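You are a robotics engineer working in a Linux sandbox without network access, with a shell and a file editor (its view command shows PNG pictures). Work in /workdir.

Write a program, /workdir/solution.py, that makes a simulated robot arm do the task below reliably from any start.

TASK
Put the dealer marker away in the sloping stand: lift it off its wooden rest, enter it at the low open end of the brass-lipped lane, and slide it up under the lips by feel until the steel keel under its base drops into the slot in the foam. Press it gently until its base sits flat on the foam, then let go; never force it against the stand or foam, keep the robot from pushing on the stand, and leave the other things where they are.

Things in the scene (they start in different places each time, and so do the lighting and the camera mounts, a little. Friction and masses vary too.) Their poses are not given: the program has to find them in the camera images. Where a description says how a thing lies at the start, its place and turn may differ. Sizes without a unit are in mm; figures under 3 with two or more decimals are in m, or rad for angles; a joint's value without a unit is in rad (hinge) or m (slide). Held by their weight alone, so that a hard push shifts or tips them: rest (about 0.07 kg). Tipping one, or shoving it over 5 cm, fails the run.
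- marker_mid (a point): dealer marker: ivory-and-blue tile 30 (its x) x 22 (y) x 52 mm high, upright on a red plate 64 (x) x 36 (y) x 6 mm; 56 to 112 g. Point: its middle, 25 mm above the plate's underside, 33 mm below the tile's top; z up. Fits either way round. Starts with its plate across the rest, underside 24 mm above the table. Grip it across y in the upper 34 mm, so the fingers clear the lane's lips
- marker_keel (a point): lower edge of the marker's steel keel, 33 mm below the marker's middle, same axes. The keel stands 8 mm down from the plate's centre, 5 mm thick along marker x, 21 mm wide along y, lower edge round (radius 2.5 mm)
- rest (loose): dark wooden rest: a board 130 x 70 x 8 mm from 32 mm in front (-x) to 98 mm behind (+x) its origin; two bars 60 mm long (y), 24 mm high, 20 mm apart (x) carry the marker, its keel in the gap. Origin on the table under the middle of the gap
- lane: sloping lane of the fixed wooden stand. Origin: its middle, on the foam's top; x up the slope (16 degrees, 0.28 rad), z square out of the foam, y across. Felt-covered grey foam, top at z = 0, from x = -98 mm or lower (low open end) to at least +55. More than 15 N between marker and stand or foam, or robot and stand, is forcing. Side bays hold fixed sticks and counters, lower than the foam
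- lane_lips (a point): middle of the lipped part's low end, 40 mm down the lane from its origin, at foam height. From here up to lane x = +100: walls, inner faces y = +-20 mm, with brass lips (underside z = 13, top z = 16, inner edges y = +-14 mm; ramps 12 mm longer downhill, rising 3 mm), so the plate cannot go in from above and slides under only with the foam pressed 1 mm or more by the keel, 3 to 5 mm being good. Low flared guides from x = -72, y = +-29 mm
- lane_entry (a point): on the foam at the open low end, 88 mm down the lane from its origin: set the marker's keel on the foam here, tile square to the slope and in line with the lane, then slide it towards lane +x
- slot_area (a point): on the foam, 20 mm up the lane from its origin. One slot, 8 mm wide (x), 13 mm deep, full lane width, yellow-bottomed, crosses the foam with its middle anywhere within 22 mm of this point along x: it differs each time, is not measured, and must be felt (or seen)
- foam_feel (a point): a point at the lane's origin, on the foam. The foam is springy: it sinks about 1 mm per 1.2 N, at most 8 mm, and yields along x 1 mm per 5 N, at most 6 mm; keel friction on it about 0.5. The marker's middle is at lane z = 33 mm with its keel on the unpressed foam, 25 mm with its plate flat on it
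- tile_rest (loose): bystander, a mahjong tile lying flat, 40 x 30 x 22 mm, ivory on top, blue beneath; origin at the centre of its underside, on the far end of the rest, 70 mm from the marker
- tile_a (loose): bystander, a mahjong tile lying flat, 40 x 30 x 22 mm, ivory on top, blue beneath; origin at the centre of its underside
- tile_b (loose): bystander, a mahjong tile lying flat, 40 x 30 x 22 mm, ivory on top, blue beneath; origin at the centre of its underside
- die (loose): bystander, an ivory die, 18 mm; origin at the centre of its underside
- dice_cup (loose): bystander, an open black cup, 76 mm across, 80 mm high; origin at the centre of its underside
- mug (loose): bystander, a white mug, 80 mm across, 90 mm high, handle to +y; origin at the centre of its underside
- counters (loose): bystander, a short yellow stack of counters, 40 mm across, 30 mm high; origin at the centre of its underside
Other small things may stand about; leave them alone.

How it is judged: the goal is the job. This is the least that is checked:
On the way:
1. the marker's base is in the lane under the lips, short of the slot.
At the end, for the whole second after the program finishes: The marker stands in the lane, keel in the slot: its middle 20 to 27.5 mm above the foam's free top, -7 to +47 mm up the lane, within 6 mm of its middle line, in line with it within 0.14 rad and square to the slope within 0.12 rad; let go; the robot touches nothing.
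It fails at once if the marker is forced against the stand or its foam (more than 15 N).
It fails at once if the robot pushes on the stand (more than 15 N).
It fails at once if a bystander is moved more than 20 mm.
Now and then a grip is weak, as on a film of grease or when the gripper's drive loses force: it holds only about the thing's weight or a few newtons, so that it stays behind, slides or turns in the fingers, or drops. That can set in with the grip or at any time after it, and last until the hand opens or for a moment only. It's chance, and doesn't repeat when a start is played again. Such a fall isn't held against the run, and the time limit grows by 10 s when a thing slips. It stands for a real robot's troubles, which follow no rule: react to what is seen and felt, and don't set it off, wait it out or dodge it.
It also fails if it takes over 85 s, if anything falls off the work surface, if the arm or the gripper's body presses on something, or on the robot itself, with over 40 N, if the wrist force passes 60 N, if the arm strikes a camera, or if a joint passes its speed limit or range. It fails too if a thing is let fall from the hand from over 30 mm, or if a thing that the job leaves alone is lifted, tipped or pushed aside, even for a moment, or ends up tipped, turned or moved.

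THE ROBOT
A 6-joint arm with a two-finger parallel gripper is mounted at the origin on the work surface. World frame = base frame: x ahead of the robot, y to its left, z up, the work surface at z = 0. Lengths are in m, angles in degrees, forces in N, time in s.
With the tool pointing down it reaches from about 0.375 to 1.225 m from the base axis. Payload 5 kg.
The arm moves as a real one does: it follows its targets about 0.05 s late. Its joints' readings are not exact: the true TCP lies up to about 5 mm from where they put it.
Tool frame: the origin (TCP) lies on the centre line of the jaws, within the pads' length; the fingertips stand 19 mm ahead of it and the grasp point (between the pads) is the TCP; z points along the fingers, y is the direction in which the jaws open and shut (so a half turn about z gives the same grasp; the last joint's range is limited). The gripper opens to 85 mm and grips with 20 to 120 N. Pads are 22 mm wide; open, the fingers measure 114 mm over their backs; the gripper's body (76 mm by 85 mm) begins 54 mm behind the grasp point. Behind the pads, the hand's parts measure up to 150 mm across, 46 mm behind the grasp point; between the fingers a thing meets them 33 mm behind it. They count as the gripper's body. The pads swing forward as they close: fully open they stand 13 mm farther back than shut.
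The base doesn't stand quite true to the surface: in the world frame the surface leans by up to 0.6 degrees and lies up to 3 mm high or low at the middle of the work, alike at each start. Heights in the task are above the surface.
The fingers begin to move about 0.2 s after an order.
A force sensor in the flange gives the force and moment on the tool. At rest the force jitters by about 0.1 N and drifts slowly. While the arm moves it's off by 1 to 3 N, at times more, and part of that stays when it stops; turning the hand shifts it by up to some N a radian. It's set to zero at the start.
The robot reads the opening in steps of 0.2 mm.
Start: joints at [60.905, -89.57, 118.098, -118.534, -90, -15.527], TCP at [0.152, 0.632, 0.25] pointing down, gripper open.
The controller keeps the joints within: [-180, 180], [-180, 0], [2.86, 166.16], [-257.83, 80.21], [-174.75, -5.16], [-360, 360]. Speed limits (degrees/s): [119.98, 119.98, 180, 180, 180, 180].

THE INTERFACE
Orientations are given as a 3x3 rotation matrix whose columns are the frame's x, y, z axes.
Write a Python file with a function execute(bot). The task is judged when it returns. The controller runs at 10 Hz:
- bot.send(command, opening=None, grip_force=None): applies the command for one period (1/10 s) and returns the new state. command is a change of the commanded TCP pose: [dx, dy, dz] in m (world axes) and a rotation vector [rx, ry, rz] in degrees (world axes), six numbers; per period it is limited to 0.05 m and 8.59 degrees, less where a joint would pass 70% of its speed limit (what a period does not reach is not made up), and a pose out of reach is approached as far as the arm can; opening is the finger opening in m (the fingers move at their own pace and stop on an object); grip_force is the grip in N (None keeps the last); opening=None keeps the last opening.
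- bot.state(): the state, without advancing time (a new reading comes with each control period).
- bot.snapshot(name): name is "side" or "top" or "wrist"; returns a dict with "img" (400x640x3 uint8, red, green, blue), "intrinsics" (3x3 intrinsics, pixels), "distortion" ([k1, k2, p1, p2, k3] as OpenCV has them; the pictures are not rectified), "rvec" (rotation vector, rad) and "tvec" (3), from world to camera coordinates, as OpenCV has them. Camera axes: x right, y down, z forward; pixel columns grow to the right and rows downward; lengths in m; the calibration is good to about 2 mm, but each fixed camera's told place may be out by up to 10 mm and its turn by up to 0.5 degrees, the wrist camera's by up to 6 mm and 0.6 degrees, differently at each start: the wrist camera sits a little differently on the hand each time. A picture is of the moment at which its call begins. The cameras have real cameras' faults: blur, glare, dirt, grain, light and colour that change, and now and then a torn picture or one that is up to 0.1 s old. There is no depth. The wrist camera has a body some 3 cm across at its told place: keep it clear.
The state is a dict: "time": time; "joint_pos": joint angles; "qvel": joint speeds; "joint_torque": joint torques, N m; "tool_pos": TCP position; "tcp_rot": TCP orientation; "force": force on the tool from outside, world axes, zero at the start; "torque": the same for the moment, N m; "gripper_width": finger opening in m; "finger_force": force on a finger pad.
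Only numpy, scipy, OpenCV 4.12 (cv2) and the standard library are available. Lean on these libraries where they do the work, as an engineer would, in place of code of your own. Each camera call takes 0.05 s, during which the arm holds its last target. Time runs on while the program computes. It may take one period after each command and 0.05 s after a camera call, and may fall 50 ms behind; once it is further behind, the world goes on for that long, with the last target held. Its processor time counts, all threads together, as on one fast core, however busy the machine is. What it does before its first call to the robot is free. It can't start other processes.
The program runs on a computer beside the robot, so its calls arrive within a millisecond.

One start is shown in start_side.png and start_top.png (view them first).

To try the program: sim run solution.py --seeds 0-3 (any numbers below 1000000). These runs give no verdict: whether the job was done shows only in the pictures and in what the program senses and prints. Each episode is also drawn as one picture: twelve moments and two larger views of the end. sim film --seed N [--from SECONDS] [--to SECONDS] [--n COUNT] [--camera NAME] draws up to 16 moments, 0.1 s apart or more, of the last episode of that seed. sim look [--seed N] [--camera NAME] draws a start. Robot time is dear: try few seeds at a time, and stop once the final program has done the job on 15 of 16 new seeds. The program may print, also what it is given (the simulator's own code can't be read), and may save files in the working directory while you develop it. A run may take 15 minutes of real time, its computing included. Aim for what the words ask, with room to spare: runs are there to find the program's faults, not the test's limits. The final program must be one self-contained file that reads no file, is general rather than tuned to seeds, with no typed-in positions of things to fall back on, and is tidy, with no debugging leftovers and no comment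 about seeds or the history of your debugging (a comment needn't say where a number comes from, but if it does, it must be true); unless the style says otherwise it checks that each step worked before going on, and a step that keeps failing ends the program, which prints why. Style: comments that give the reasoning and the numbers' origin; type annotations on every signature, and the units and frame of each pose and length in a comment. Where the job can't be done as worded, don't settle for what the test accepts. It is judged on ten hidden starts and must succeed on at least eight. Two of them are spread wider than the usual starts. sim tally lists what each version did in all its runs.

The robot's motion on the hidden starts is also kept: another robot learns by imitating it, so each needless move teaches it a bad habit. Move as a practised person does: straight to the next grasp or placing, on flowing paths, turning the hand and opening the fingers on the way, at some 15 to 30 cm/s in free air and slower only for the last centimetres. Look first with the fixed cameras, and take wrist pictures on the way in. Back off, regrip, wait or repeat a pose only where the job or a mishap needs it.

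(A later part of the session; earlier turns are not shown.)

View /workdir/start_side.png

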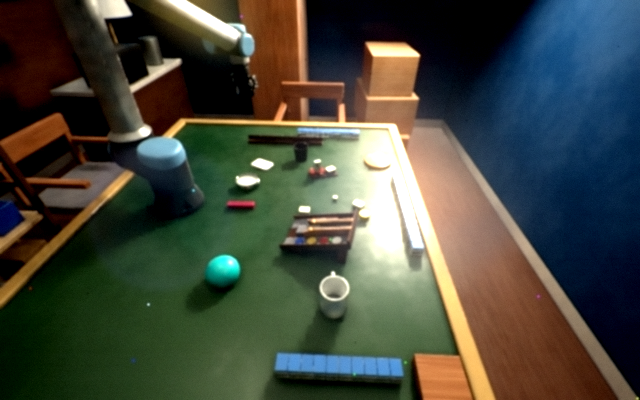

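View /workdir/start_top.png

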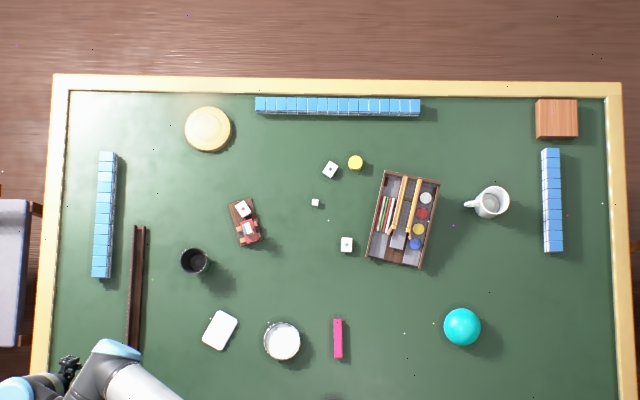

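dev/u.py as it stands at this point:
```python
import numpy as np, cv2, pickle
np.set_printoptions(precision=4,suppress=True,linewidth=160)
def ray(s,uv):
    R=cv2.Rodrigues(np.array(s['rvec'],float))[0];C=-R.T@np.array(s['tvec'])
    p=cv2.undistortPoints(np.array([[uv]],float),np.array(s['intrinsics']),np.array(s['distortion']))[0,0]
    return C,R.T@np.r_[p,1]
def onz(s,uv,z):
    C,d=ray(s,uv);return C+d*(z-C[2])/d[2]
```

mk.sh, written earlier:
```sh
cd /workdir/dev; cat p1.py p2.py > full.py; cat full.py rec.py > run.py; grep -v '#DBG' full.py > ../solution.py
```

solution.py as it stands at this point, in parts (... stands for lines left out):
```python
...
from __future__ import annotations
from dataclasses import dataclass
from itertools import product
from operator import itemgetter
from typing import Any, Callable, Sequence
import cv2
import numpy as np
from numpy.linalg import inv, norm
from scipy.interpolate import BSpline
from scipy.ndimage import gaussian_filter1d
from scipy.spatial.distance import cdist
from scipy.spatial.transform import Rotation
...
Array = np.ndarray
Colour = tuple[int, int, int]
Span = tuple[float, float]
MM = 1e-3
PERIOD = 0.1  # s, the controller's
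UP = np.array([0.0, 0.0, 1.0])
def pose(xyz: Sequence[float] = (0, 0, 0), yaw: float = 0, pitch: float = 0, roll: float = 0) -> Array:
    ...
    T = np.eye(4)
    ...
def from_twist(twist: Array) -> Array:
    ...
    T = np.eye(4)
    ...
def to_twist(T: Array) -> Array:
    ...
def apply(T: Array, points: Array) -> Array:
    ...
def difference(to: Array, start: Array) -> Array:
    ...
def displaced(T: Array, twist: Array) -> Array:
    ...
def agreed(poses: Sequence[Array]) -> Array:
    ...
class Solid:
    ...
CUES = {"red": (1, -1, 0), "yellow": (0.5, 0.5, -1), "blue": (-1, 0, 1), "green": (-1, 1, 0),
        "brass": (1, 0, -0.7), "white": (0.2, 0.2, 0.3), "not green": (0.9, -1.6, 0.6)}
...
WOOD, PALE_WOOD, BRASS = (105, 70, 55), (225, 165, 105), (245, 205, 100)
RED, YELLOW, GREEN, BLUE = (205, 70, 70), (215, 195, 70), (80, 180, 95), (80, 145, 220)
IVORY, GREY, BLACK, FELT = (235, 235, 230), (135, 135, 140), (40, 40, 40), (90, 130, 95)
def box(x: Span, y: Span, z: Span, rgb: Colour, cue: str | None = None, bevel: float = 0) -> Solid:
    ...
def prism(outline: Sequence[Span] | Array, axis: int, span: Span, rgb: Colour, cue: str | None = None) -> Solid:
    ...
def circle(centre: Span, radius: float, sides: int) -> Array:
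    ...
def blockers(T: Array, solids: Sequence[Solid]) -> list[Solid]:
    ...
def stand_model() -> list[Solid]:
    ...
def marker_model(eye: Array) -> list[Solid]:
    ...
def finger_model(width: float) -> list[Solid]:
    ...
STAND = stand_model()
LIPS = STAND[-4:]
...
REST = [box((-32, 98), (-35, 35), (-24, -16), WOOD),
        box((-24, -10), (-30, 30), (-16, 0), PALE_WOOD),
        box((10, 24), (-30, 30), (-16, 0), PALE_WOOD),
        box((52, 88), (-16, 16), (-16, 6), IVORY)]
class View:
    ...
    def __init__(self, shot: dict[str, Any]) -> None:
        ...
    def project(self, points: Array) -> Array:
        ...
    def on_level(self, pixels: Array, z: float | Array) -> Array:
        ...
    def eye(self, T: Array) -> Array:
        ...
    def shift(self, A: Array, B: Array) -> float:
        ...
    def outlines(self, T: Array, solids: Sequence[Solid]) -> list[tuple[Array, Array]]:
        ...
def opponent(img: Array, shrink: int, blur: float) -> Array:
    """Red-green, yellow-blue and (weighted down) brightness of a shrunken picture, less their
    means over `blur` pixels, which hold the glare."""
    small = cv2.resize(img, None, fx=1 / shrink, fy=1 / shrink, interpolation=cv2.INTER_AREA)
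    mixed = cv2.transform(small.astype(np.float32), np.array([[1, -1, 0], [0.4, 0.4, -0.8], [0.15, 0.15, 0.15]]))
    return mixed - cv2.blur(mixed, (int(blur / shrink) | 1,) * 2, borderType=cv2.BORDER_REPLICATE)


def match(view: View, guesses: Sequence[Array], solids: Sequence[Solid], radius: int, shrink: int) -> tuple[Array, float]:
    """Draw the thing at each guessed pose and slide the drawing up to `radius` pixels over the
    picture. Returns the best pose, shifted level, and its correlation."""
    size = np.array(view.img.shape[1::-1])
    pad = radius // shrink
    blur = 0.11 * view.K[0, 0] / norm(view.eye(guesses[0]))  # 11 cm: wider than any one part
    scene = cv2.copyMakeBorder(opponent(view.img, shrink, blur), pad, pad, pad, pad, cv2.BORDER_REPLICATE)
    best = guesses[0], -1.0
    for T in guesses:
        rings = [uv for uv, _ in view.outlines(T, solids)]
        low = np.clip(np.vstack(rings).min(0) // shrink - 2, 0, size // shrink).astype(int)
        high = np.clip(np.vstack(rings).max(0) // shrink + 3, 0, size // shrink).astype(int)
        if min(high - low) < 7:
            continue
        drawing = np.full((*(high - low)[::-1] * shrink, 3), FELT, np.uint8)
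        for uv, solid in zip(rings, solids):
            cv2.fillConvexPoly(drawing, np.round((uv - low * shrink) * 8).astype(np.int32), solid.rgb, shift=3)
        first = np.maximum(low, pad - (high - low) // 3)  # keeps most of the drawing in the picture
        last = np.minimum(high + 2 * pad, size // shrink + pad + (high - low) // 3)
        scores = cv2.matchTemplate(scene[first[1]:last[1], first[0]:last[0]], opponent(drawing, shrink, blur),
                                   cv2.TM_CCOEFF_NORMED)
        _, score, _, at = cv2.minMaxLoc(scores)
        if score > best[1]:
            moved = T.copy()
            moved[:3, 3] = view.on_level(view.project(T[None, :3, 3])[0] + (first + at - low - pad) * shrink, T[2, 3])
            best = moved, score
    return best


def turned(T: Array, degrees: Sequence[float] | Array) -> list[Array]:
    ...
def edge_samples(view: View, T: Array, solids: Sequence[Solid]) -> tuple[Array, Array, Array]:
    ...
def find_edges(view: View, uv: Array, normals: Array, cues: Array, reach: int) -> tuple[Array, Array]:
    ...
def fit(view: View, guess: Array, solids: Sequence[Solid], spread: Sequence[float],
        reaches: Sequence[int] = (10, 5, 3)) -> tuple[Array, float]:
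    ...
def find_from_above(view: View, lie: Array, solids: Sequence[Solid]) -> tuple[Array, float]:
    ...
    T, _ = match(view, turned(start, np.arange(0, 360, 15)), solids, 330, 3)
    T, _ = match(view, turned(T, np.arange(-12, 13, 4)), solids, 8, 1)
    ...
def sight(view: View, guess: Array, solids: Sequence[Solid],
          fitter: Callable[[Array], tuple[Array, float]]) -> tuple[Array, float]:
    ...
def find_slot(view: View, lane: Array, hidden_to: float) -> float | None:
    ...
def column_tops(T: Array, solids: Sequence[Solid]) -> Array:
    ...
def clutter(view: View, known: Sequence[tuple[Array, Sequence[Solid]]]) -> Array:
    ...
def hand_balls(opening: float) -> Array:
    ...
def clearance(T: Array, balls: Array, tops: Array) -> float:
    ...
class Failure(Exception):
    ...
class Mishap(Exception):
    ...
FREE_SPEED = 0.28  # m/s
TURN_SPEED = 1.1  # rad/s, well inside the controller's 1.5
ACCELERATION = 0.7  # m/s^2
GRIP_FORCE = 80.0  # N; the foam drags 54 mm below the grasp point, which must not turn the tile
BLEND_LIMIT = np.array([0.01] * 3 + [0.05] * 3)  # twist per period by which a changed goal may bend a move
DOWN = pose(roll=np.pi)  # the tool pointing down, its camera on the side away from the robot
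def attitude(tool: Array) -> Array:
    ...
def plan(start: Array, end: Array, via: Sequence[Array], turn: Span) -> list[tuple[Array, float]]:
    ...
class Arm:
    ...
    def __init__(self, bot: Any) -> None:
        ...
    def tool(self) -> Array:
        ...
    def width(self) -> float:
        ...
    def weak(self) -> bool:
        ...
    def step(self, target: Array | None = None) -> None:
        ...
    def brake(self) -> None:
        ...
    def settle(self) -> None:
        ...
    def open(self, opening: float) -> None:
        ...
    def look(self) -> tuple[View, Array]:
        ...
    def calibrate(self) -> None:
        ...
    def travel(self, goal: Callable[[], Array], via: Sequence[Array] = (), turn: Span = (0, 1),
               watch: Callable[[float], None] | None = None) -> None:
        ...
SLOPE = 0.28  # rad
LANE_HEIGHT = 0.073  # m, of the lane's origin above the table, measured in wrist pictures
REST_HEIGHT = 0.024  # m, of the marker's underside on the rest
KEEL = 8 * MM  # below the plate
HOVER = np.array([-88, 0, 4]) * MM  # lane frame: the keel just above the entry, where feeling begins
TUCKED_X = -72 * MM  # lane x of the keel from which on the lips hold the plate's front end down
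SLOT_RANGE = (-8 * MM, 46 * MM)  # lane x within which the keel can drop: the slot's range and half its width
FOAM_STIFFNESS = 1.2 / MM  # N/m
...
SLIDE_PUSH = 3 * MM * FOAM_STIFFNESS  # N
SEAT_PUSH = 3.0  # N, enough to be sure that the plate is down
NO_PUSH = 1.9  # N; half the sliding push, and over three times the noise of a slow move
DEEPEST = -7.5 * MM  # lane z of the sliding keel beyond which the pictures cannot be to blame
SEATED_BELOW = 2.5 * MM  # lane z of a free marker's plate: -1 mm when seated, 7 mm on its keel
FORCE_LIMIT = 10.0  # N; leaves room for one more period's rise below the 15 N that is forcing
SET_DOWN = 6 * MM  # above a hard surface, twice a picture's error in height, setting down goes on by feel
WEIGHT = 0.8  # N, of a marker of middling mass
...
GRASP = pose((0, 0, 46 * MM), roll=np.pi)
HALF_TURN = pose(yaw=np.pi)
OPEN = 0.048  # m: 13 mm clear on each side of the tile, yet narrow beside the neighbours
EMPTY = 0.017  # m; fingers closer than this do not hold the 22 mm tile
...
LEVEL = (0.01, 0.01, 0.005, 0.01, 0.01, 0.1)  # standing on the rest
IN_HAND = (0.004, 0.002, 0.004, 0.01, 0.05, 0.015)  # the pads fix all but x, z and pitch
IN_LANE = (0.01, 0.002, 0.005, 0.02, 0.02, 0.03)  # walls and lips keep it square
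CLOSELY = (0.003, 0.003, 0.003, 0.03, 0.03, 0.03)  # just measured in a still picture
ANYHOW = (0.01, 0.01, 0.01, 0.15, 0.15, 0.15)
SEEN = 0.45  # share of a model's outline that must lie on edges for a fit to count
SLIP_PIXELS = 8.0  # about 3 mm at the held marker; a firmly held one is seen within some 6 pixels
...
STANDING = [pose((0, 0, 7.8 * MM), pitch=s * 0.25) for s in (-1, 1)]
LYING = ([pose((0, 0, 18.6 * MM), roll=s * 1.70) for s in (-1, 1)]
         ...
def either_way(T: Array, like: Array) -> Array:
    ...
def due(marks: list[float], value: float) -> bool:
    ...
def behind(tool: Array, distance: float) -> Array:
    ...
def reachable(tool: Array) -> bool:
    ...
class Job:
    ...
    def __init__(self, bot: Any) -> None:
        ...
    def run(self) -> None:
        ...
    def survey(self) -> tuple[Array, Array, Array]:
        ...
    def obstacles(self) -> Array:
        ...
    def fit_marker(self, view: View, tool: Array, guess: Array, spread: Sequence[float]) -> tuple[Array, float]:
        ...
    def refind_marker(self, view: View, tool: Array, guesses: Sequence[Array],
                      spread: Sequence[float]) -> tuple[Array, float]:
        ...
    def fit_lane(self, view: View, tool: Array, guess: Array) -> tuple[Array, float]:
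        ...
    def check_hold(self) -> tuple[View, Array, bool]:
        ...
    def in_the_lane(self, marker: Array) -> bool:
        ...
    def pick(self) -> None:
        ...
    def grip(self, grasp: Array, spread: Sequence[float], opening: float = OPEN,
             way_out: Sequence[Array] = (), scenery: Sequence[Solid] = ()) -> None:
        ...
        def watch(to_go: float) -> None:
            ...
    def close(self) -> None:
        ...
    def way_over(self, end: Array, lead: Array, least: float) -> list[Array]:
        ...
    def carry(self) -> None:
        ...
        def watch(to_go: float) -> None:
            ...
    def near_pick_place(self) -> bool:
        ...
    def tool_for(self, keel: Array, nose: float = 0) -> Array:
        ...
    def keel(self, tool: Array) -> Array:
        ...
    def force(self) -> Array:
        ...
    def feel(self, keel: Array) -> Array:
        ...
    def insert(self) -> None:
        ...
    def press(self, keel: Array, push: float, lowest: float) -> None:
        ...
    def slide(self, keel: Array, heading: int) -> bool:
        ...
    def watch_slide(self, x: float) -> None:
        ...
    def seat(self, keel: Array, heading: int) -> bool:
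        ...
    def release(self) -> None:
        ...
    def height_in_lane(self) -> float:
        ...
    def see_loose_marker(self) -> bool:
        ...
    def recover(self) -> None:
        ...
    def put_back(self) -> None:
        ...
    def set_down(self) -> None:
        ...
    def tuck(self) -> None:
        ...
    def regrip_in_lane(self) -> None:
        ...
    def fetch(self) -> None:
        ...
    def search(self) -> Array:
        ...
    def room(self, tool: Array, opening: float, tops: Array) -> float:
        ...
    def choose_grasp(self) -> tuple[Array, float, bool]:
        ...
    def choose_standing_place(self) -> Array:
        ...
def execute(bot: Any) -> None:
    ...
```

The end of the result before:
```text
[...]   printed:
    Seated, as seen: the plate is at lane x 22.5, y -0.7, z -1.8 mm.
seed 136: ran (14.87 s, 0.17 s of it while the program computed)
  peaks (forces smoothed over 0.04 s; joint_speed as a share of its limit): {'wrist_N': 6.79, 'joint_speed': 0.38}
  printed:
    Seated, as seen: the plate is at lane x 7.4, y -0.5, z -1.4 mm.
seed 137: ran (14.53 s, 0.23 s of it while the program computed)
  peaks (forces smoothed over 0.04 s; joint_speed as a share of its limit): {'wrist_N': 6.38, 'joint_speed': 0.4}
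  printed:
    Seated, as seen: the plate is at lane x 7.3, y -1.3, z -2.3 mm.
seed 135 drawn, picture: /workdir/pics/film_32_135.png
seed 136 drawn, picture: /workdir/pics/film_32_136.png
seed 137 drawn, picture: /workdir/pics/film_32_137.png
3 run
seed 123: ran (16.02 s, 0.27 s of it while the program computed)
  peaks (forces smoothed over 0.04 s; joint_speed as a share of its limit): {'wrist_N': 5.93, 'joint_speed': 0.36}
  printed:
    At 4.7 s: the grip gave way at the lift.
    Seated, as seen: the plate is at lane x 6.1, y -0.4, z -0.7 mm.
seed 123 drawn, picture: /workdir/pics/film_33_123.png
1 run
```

```bash
cd /workdir/dev; python3 -c "
from u import *
l,sh=pickle.load(open('../data/r184431.pkl','rb'))
t=np.array([s['time'] for a,s in l]);P=np.array([s['tool_pos'] for a,s in l]);v=np.linalg.norm(np.diff(P,axis=0),axis=1)/np.diff(t)
im=np.full((420,1400,3),255,np.uint8)
for y,c in ((v/.3,(200,0,0)),(P[1:,2]/.3,(0,150,0)),(np.array([s['gripper_width'] for a,s in l])[1:]/.1,(0,0,220))):
  cv2.polylines(im,[np.c_[t[1:]*95,400-y*380].astype(np.int32)],False,c,2)
for k in range(15): cv2.putText(im,str(k),(k*95,416),0,.4,(0,0,0))
cv2.imwrite('m.png',im)"
```

View /workdir/dev/m.png

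View /workdir/pics/film_32_135.png

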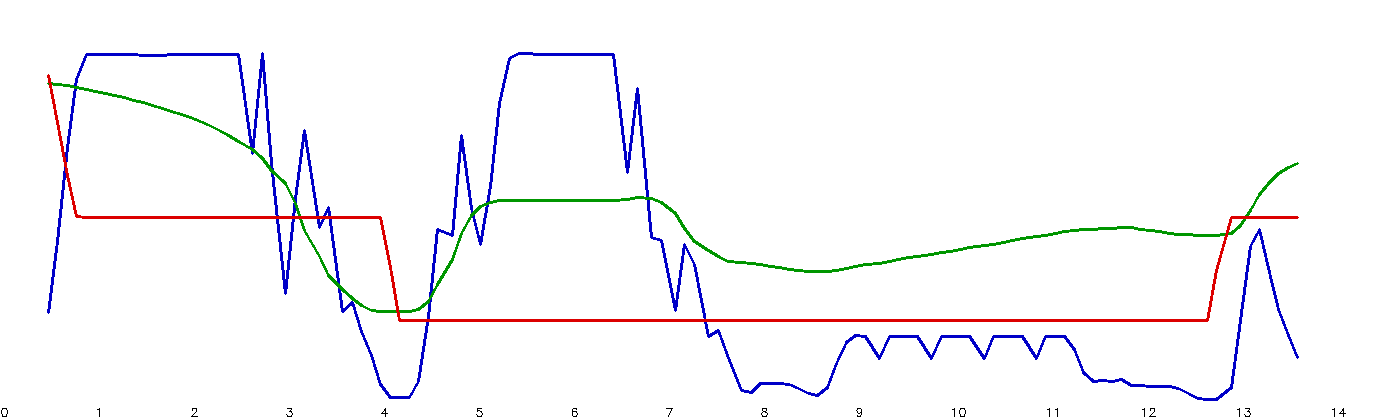

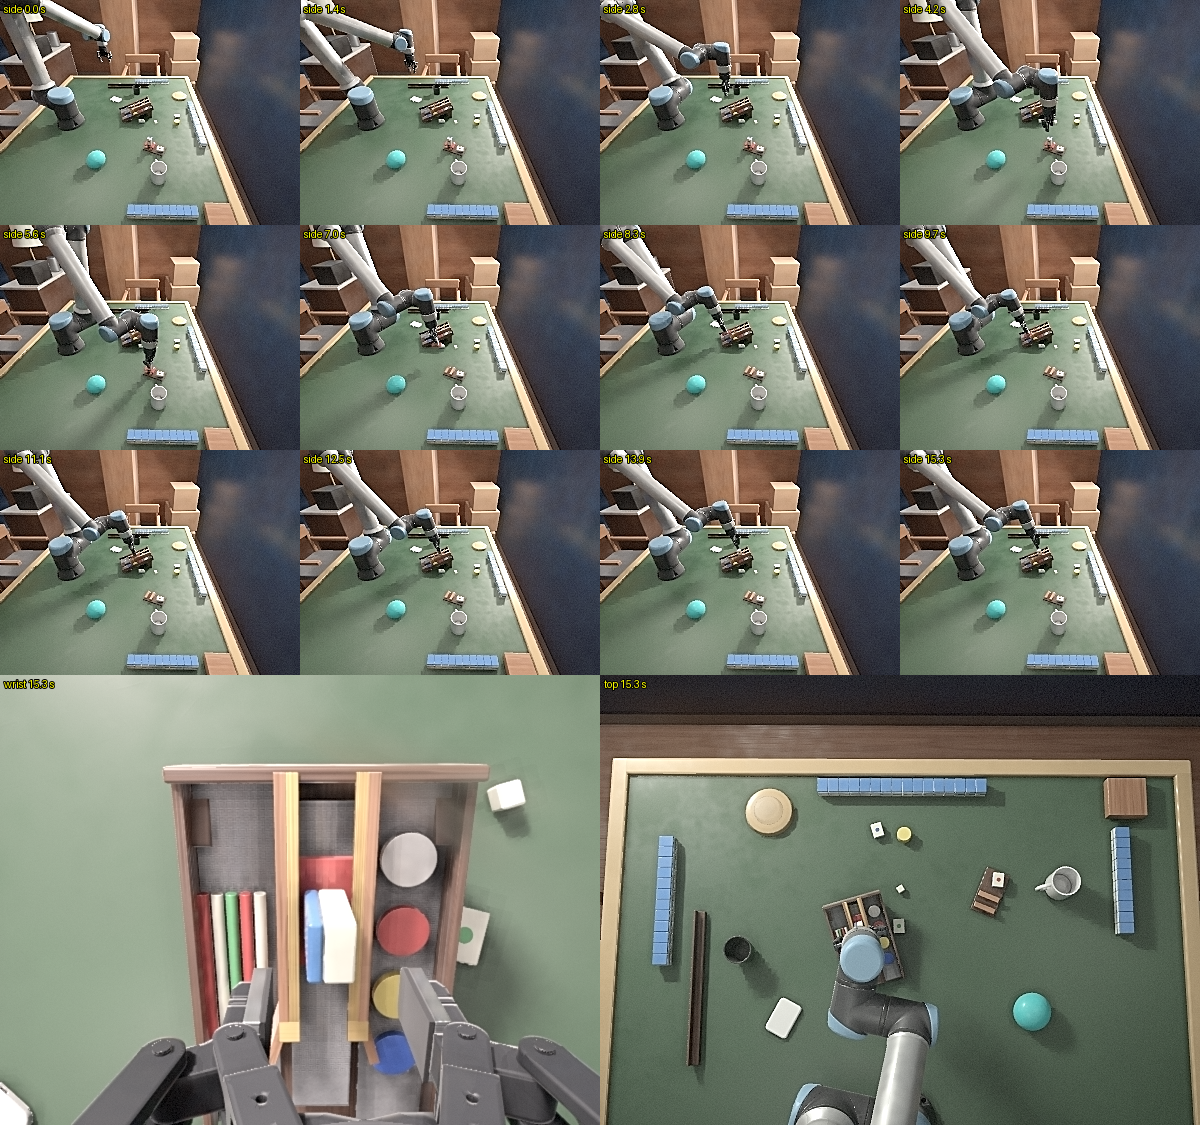

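```bash
cd /workdir/dev; python3 - <<'E'
s=open('p1.py').read()
s=s.replace("def match(view: View, guesses: Sequence[Array], solids: Sequence[Solid], radius: int, shrink: int) ->","def match(view: View, guesses: Sequence[Array], solids: Sequence[Solid], radius: int,\n          shrink: int) ->")
open('p1.py','w').write(s)
E
sh mk.sh; cd ..; sim run solution.py --seeds 2000-2003 | grep -v drawn;  sim run solution.py --seeds 2004-2007 | grep -v drawn
```

```text
seed 2000: ran (17.12 s, 0.17 s of it while the program computed)
  peaks (forces smoothed over 0.04 s; joint_speed as a share of its limit): {'wrist_N': 6.82, 'joint_speed': 0.37}
  printed:
    At 8.3 s: the grip has gone weak.
    At 13.1 s: the grip has gone weak.
    Seated, as seen: the plate is at lane x -3.0, y -2.0, z -2.8 mm.
seed 2001: ran (13.92 s, 0.17 s of it while the program computed)
  peaks (forces smoothed over 0.04 s; joint_speed as a share of its limit): {'wrist_N': 6.5, 'joint_speed': 0.4}
  printed:
    Seated, as seen: the plate is at lane x 27.1, y -0.9, z -1.1 mm.
seed 2002: ran (16.27 s, 0.23 s of it while the program computed)
  peaks (forces smoothed over 0.04 s; joint_speed as a share of its limit): {'wrist_N': 6.46, 'joint_speed': 0.42}
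  printed:
    At 10.8 s: the marker slips in the fingers.
    Seated, as seen: the plate is at lane x 22.4, y -0.8, z -1.9 mm.
seed 2003: ran (14.27 s, 0.23 s of it while the program computed)
  peaks (forces smoothed over 0.04 s; joint_speed as a share of its limit): {'wrist_N': 6.12, 'joint_speed': 0.34}
  printed:
    Seated, as seen: the plate is at lane x 14.0, y -0.8, z -1.7 mm.
4 run
seed 2004: ran (14.98 s, 0.23 s of it while the program computed)
  peaks (forces smoothed over 0.04 s; joint_speed as a share of its limit): {'wrist_N': 6.42, 'joint_speed': 0.44}
  printed:
    Seated, as seen: the plate is at lane x 33.3, y -0.8, z -2.7 mm.
seed 2005: ran (18.56 s, 0.31 s of it while the program computed)
  peaks (forces smoothed over 0.04 s; joint_speed as a share of its limit): {'wrist_N': 6.66, 'joint_speed': 0.37}
  printed:
    At 5.8 s: the grip gave way at the lift.
    Seated, as seen: the plate is at lane x 36.8, y -1.3, z -2.7 mm.
seed 2006: ran (14.88 s, 0.13 s of it while the program computed)
  peaks (forces smoothed over 0.04 s; joint_speed as a share of its limit): {'wrist_N': 6.49, 'joint_speed': 0.34}
  printed:
    Seated, as seen: the plate is at lane x 21.7, y -0.7, z -2.5 mm.
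seed 2007: ran (16.97 s, 0.28 s of it while the program computed)
  peaks (forces smoothed over 0.04 s; joint_speed as a share of its limit): {'wrist_N': 7.42, 'joint_speed': 0.51}
  printed:
    At 4.7 s: the grip gave way at the lift.
    Seated, as seen: the plate is at lane x 13.1, y -1.8, z -1.4 mm.
4 run
```

```bash
cd /workdir; sim run solution.py --seeds 2008-2011 | grep -v drawn;  sim run solution.py --seeds 2012-2015 | grep -v drawn; sim film --seed 2002 --from 9.4 --to 12.0 --n 12 --camera wrist; sim tally | tail -5; python3 -c "
import cv2,glob,numpy as np
I=[cv2.resize(cv2.imread(glob.glob(f'pics/film_*_{s}.png')[-1])[675:,:600],(440,330)) for s in range(2000,2016)]
cv2.imwrite('dev/m.png',np.vstack([np.hstack(I[i:i+4]) for i in range(0,16,4)]))"
```

View /workdir/dev/m.png

```text
seed 2008: ran (21.39 s, 0.19 s of it while the program computed)
  peaks (forces smoothed over 0.04 s; joint_speed as a share of its limit): {'wrist_N': 7.09, 'joint_speed': 0.28}
  printed:
    At 9.0 s: the marker slips in the fingers.
    At 11.4 s: the marker slips in the fingers.
    At 13.4 s: the keel is not in the slot.
    At 14.7 s: the grip has gone weak.
    Seated, as seen: the plate is at lane x 12.2, y -1.1, z -2.4 mm.
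seed 2009: ran (15.63 s, 0.13 s of it while the program computed)
  peaks (forces smoothed over 0.04 s; joint_speed as a share of its limit): {'wrist_N': 6.58, 'joint_speed': 0.34}
  printed:
    Seated, as seen: the plate is at lane x 6.1, y -1.2, z -2.7 mm.
seed 2010: ran (15.08 s, 0.18 s of it while the program computed)
  peaks (forces smoothed over 0.04 s; joint_speed as a share of its limit): {'wrist_N': 6.38, 'joint_speed': 0.33}
  printed:
    Seated, as seen: the plate is at lane x 11.6, y -0.7, z -2.2 mm.
seed 2011: ran (14.79 s, 0.24 s of it while the program computed)
  peaks (forces smoothed over 0.04 s; joint_speed as a share of its limit): {'wrist_N': 5.74, 'joint_speed': 0.26}
  printed:
    Seated, as seen: the plate is at lane x 33.2, y -2.0, z -1.8 mm.
4 run
seed 2012: ran (15.19 s, 0.19 s of it while the program computed)
  peaks (forces smoothed over 0.04 s; joint_speed as a share of its limit): {'wrist_N': 5.78, 'joint_speed': 0.38}
  printed:
    Seated, as seen: the plate is at lane x 0.6, y -1.3, z -2.2 mm.
seed 2013: ran (14.41 s, 0.36 s of it while the program computed)
  peaks (forces smoothed over 0.04 s; joint_speed as a share of its limit): {'wrist_N': 6.8, 'joint_speed': 0.37}
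  printed:
    Seated, as seen: the plate is at lane x 34.5, y -1.3, z -3.1 mm.
seed 2014: ran (18.93 s, 0.13 s of it while the program computed)
  peaks (forces smoothed over 0.04 s; joint_speed as a share of its limit): {'wrist_N': 6.28, 'joint_speed': 0.31}
  printed:
    At 10.5 s: the marker slips in the fingers.
    Seated, as seen: the plate is at lane x 29.2, y -1.1, z -2.7 mm.
seed 2015: ran (14.43 s, 0.28 s of it while the program computed)
  peaks (forces smoothed over 0.04 s; joint_speed as a share of its limit): {'wrist_N': 6.06, 'joint_speed': 0.3}
  printed:
    Seated, as seen: the plate is at lane x 16.4, y -0.4, z -1.5 mm.
4 run
picture: /workdir/pics/part_2_2002.png
version 17, dev/inj_20.py: 1 runs, on seeds 20; peak wrist force 6 N, highest fall 0 mm, largest shift of a thing to be left alone 0 mm
version 18, dev/inj_21.py: 1 runs, on seeds 21; peak wrist force 6 N, highest fall 27 mm, largest shift of a thing to be left alone 5 mm
version 19, dev/inj_22.py: 1 runs, on seeds 22; peak wrist force 7 N, highest fall 21 mm, largest shift of a thing to be left alone 0 mm
version 20, solution.py: 4 runs, on seeds 123,135-137; peak wrist force 7 N, highest fall 0 mm, largest shift of a thing to be left alone 0 mm
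version 21, solution.py as it stands: 16 runs, on seeds 2000-2015; peak wrist force 7 N, highest fall 0 mm, largest shift of a thing to be left alone 0 mm
```

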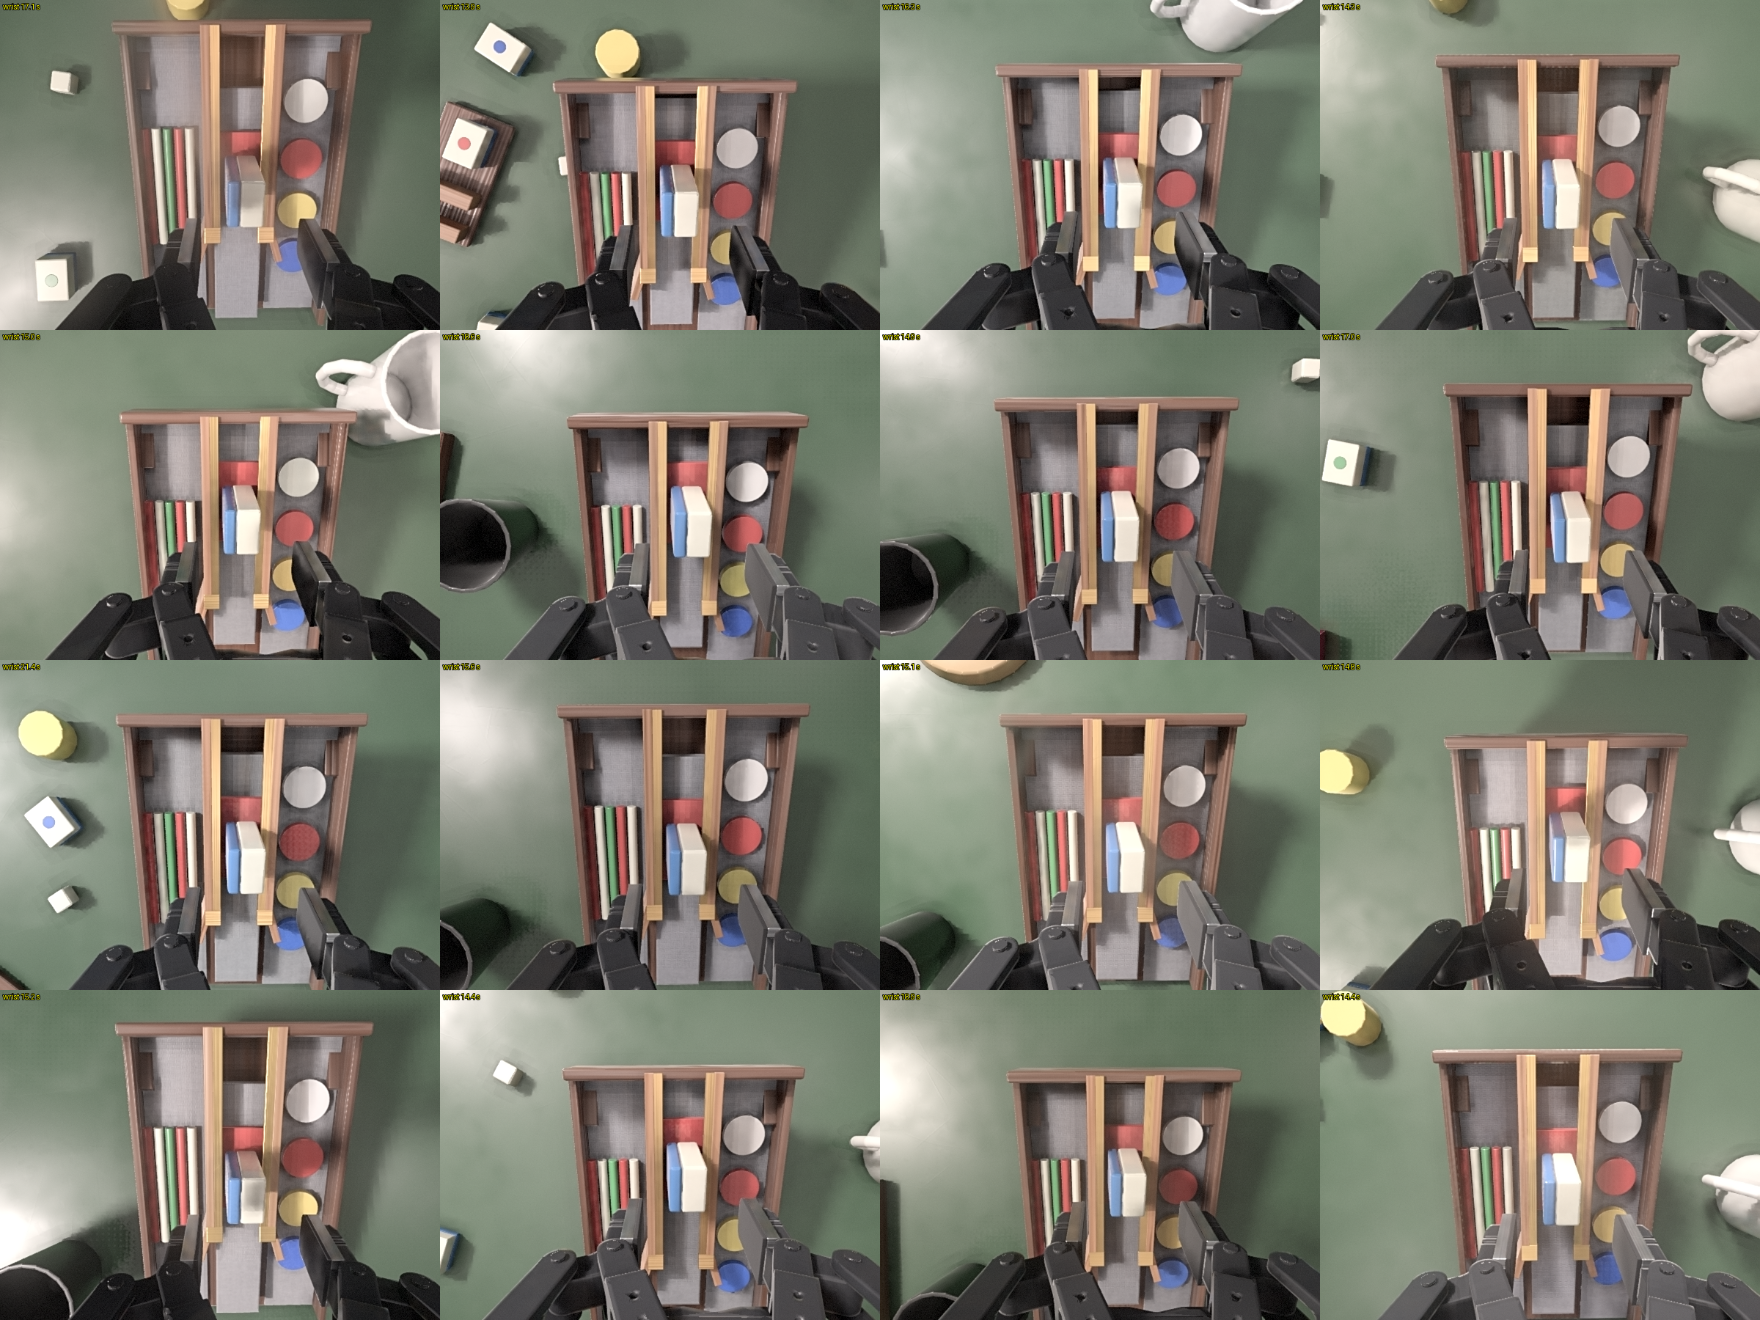

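```bash
cd /workdir; sim film --seed 2008 --from 7.6 --to 15.1 --n 16 --camera wrist; sim film --seed 2014 --from 9.2 --to 10.6 --n 8 --camera wrist; ls pics/part*
```

View /workdir/pics/part_2_2002.png

```text
picture: /workdir/pics/part_3_2008.png
picture: /workdir/pics/part_4_2014.png
pics/part_0_6.png
pics/part_1_13.png
pics/part_2_2002.png
pics/part_3_2008.png
pics/part_4_2014.png
```

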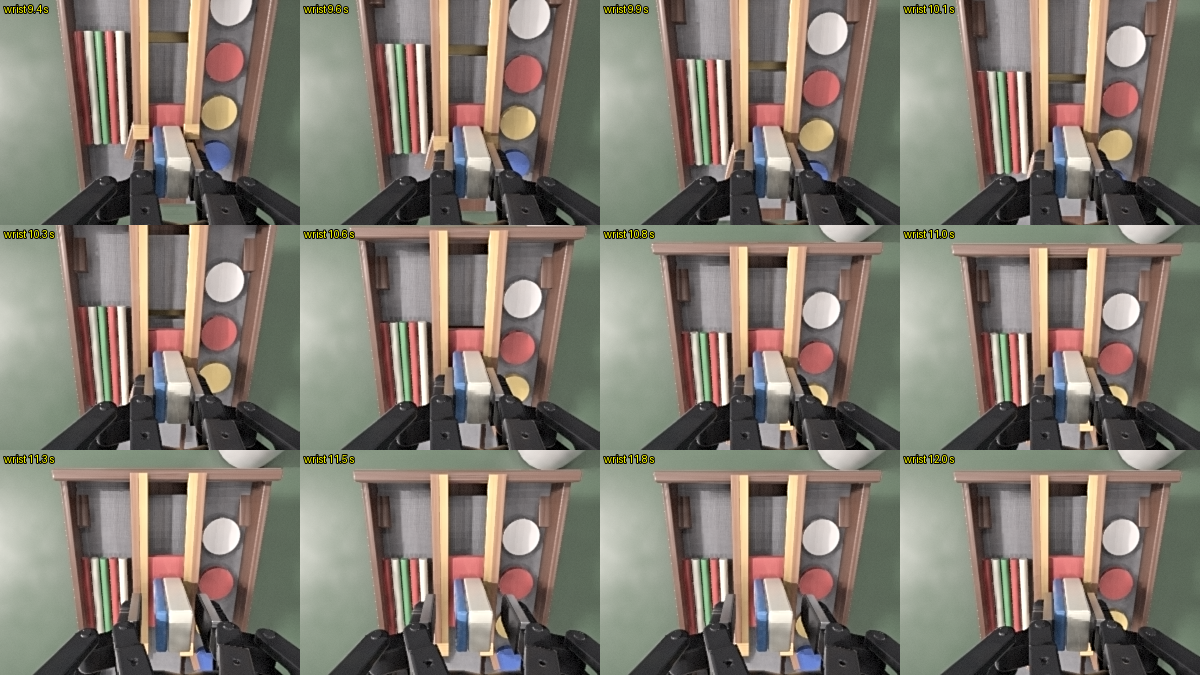

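View /workdir/pics/part_3_2008.png

View /workdir/pics/part_4_2014.png

```bash
cd /workdir; sim run dev/run.py --seeds 2002 > dev/o.txt; grep -E 'hold|again|At |rec|Seated' dev/o.txt
```

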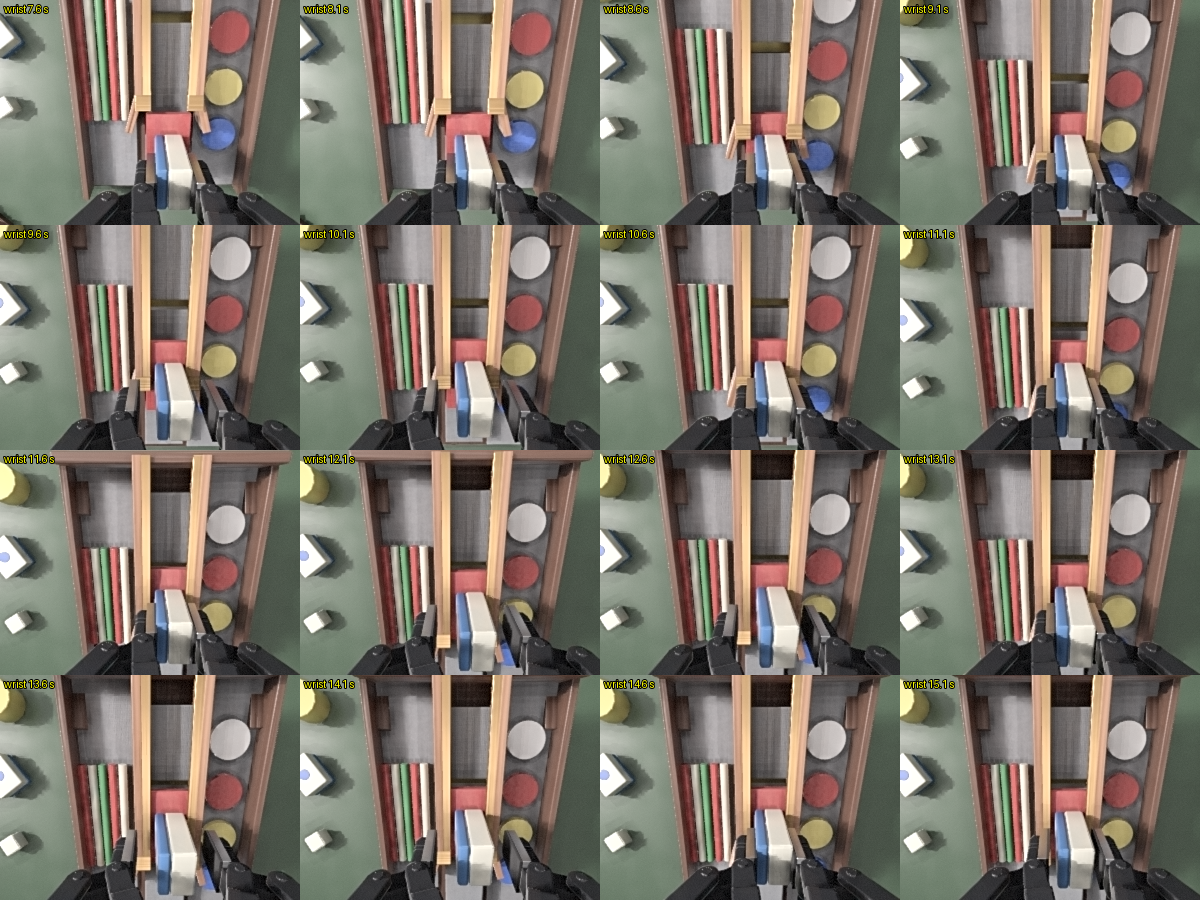

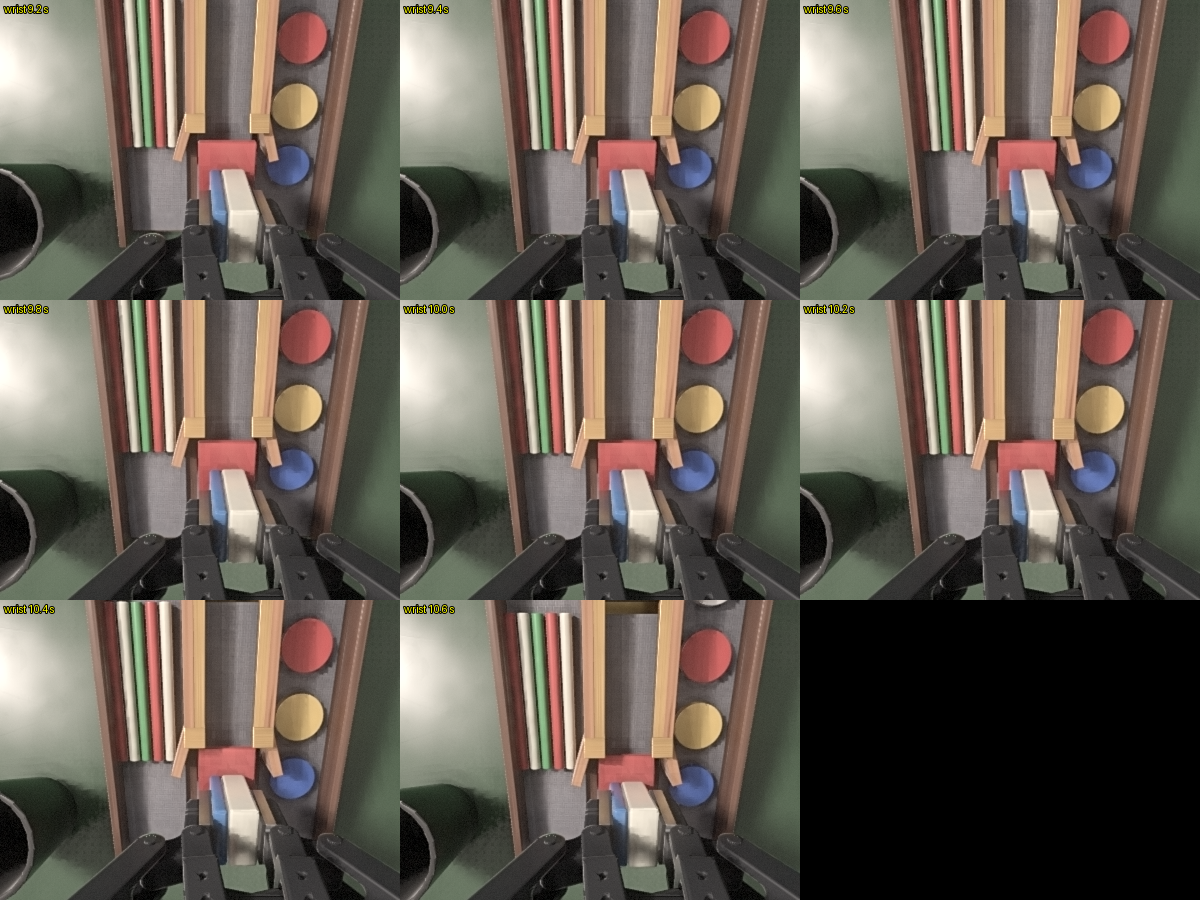

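```text
    hold 4.84 0.7 px 1.2 [-0.65 -0.05 -0.95  0.11  0.42 -0.28] 21.0 78
    hold 6.69 0.79 px 1.8 [ 0.86  0.61  1.49 -0.14  0.44 -0.11] 21.0 78
    hold 6.94 0.82 px 1.6 [ 0.68  0.21  1.35 -0.11  0.89 -0.09] 21.0 78
    hold 7.19 0.78 px 0.8 [ 0.96 -0.07  1.66 -0.24  0.06 -0.13] 21.0 78
    hold 7.54 0.81 px 0.8 [ 0.84  0.03  1.27 -0.15  0.32 -0.06] 21.0 78
    hold 7.89 0.82 px 0.9 [ 0.57 -0.16  1.   -0.29  0.51 -0.02] 21.0 78
    hold 9.14 0.81 px 2.1 [ 0.27 -0.01  0.63 -0.2   0.98 -0.08] 21.0 78
    hold 9.69 0.82 px 3.9 [ 1.15  0.07  2.06 -0.24 -1.11 -0.15] 21.0 78
    hold 10.24 0.8 px 2.1 [ 0.09 -0.1  -0.02 -0.26  0.7  -0.14] 21.0 79
    hold 10.79 0.76 px 8.7 [ 1.93  0.14  4.09 -0.37 -2.21 -0.25] 21.0 79
      again 0.78 3.3 [-0.14 -0.19 -0.53 -0.42  0.98  0.06]
    Seated, as seen: the plate is at lane x 22.4, y -1.1, z -1.8 mm.
    rec 185065
```

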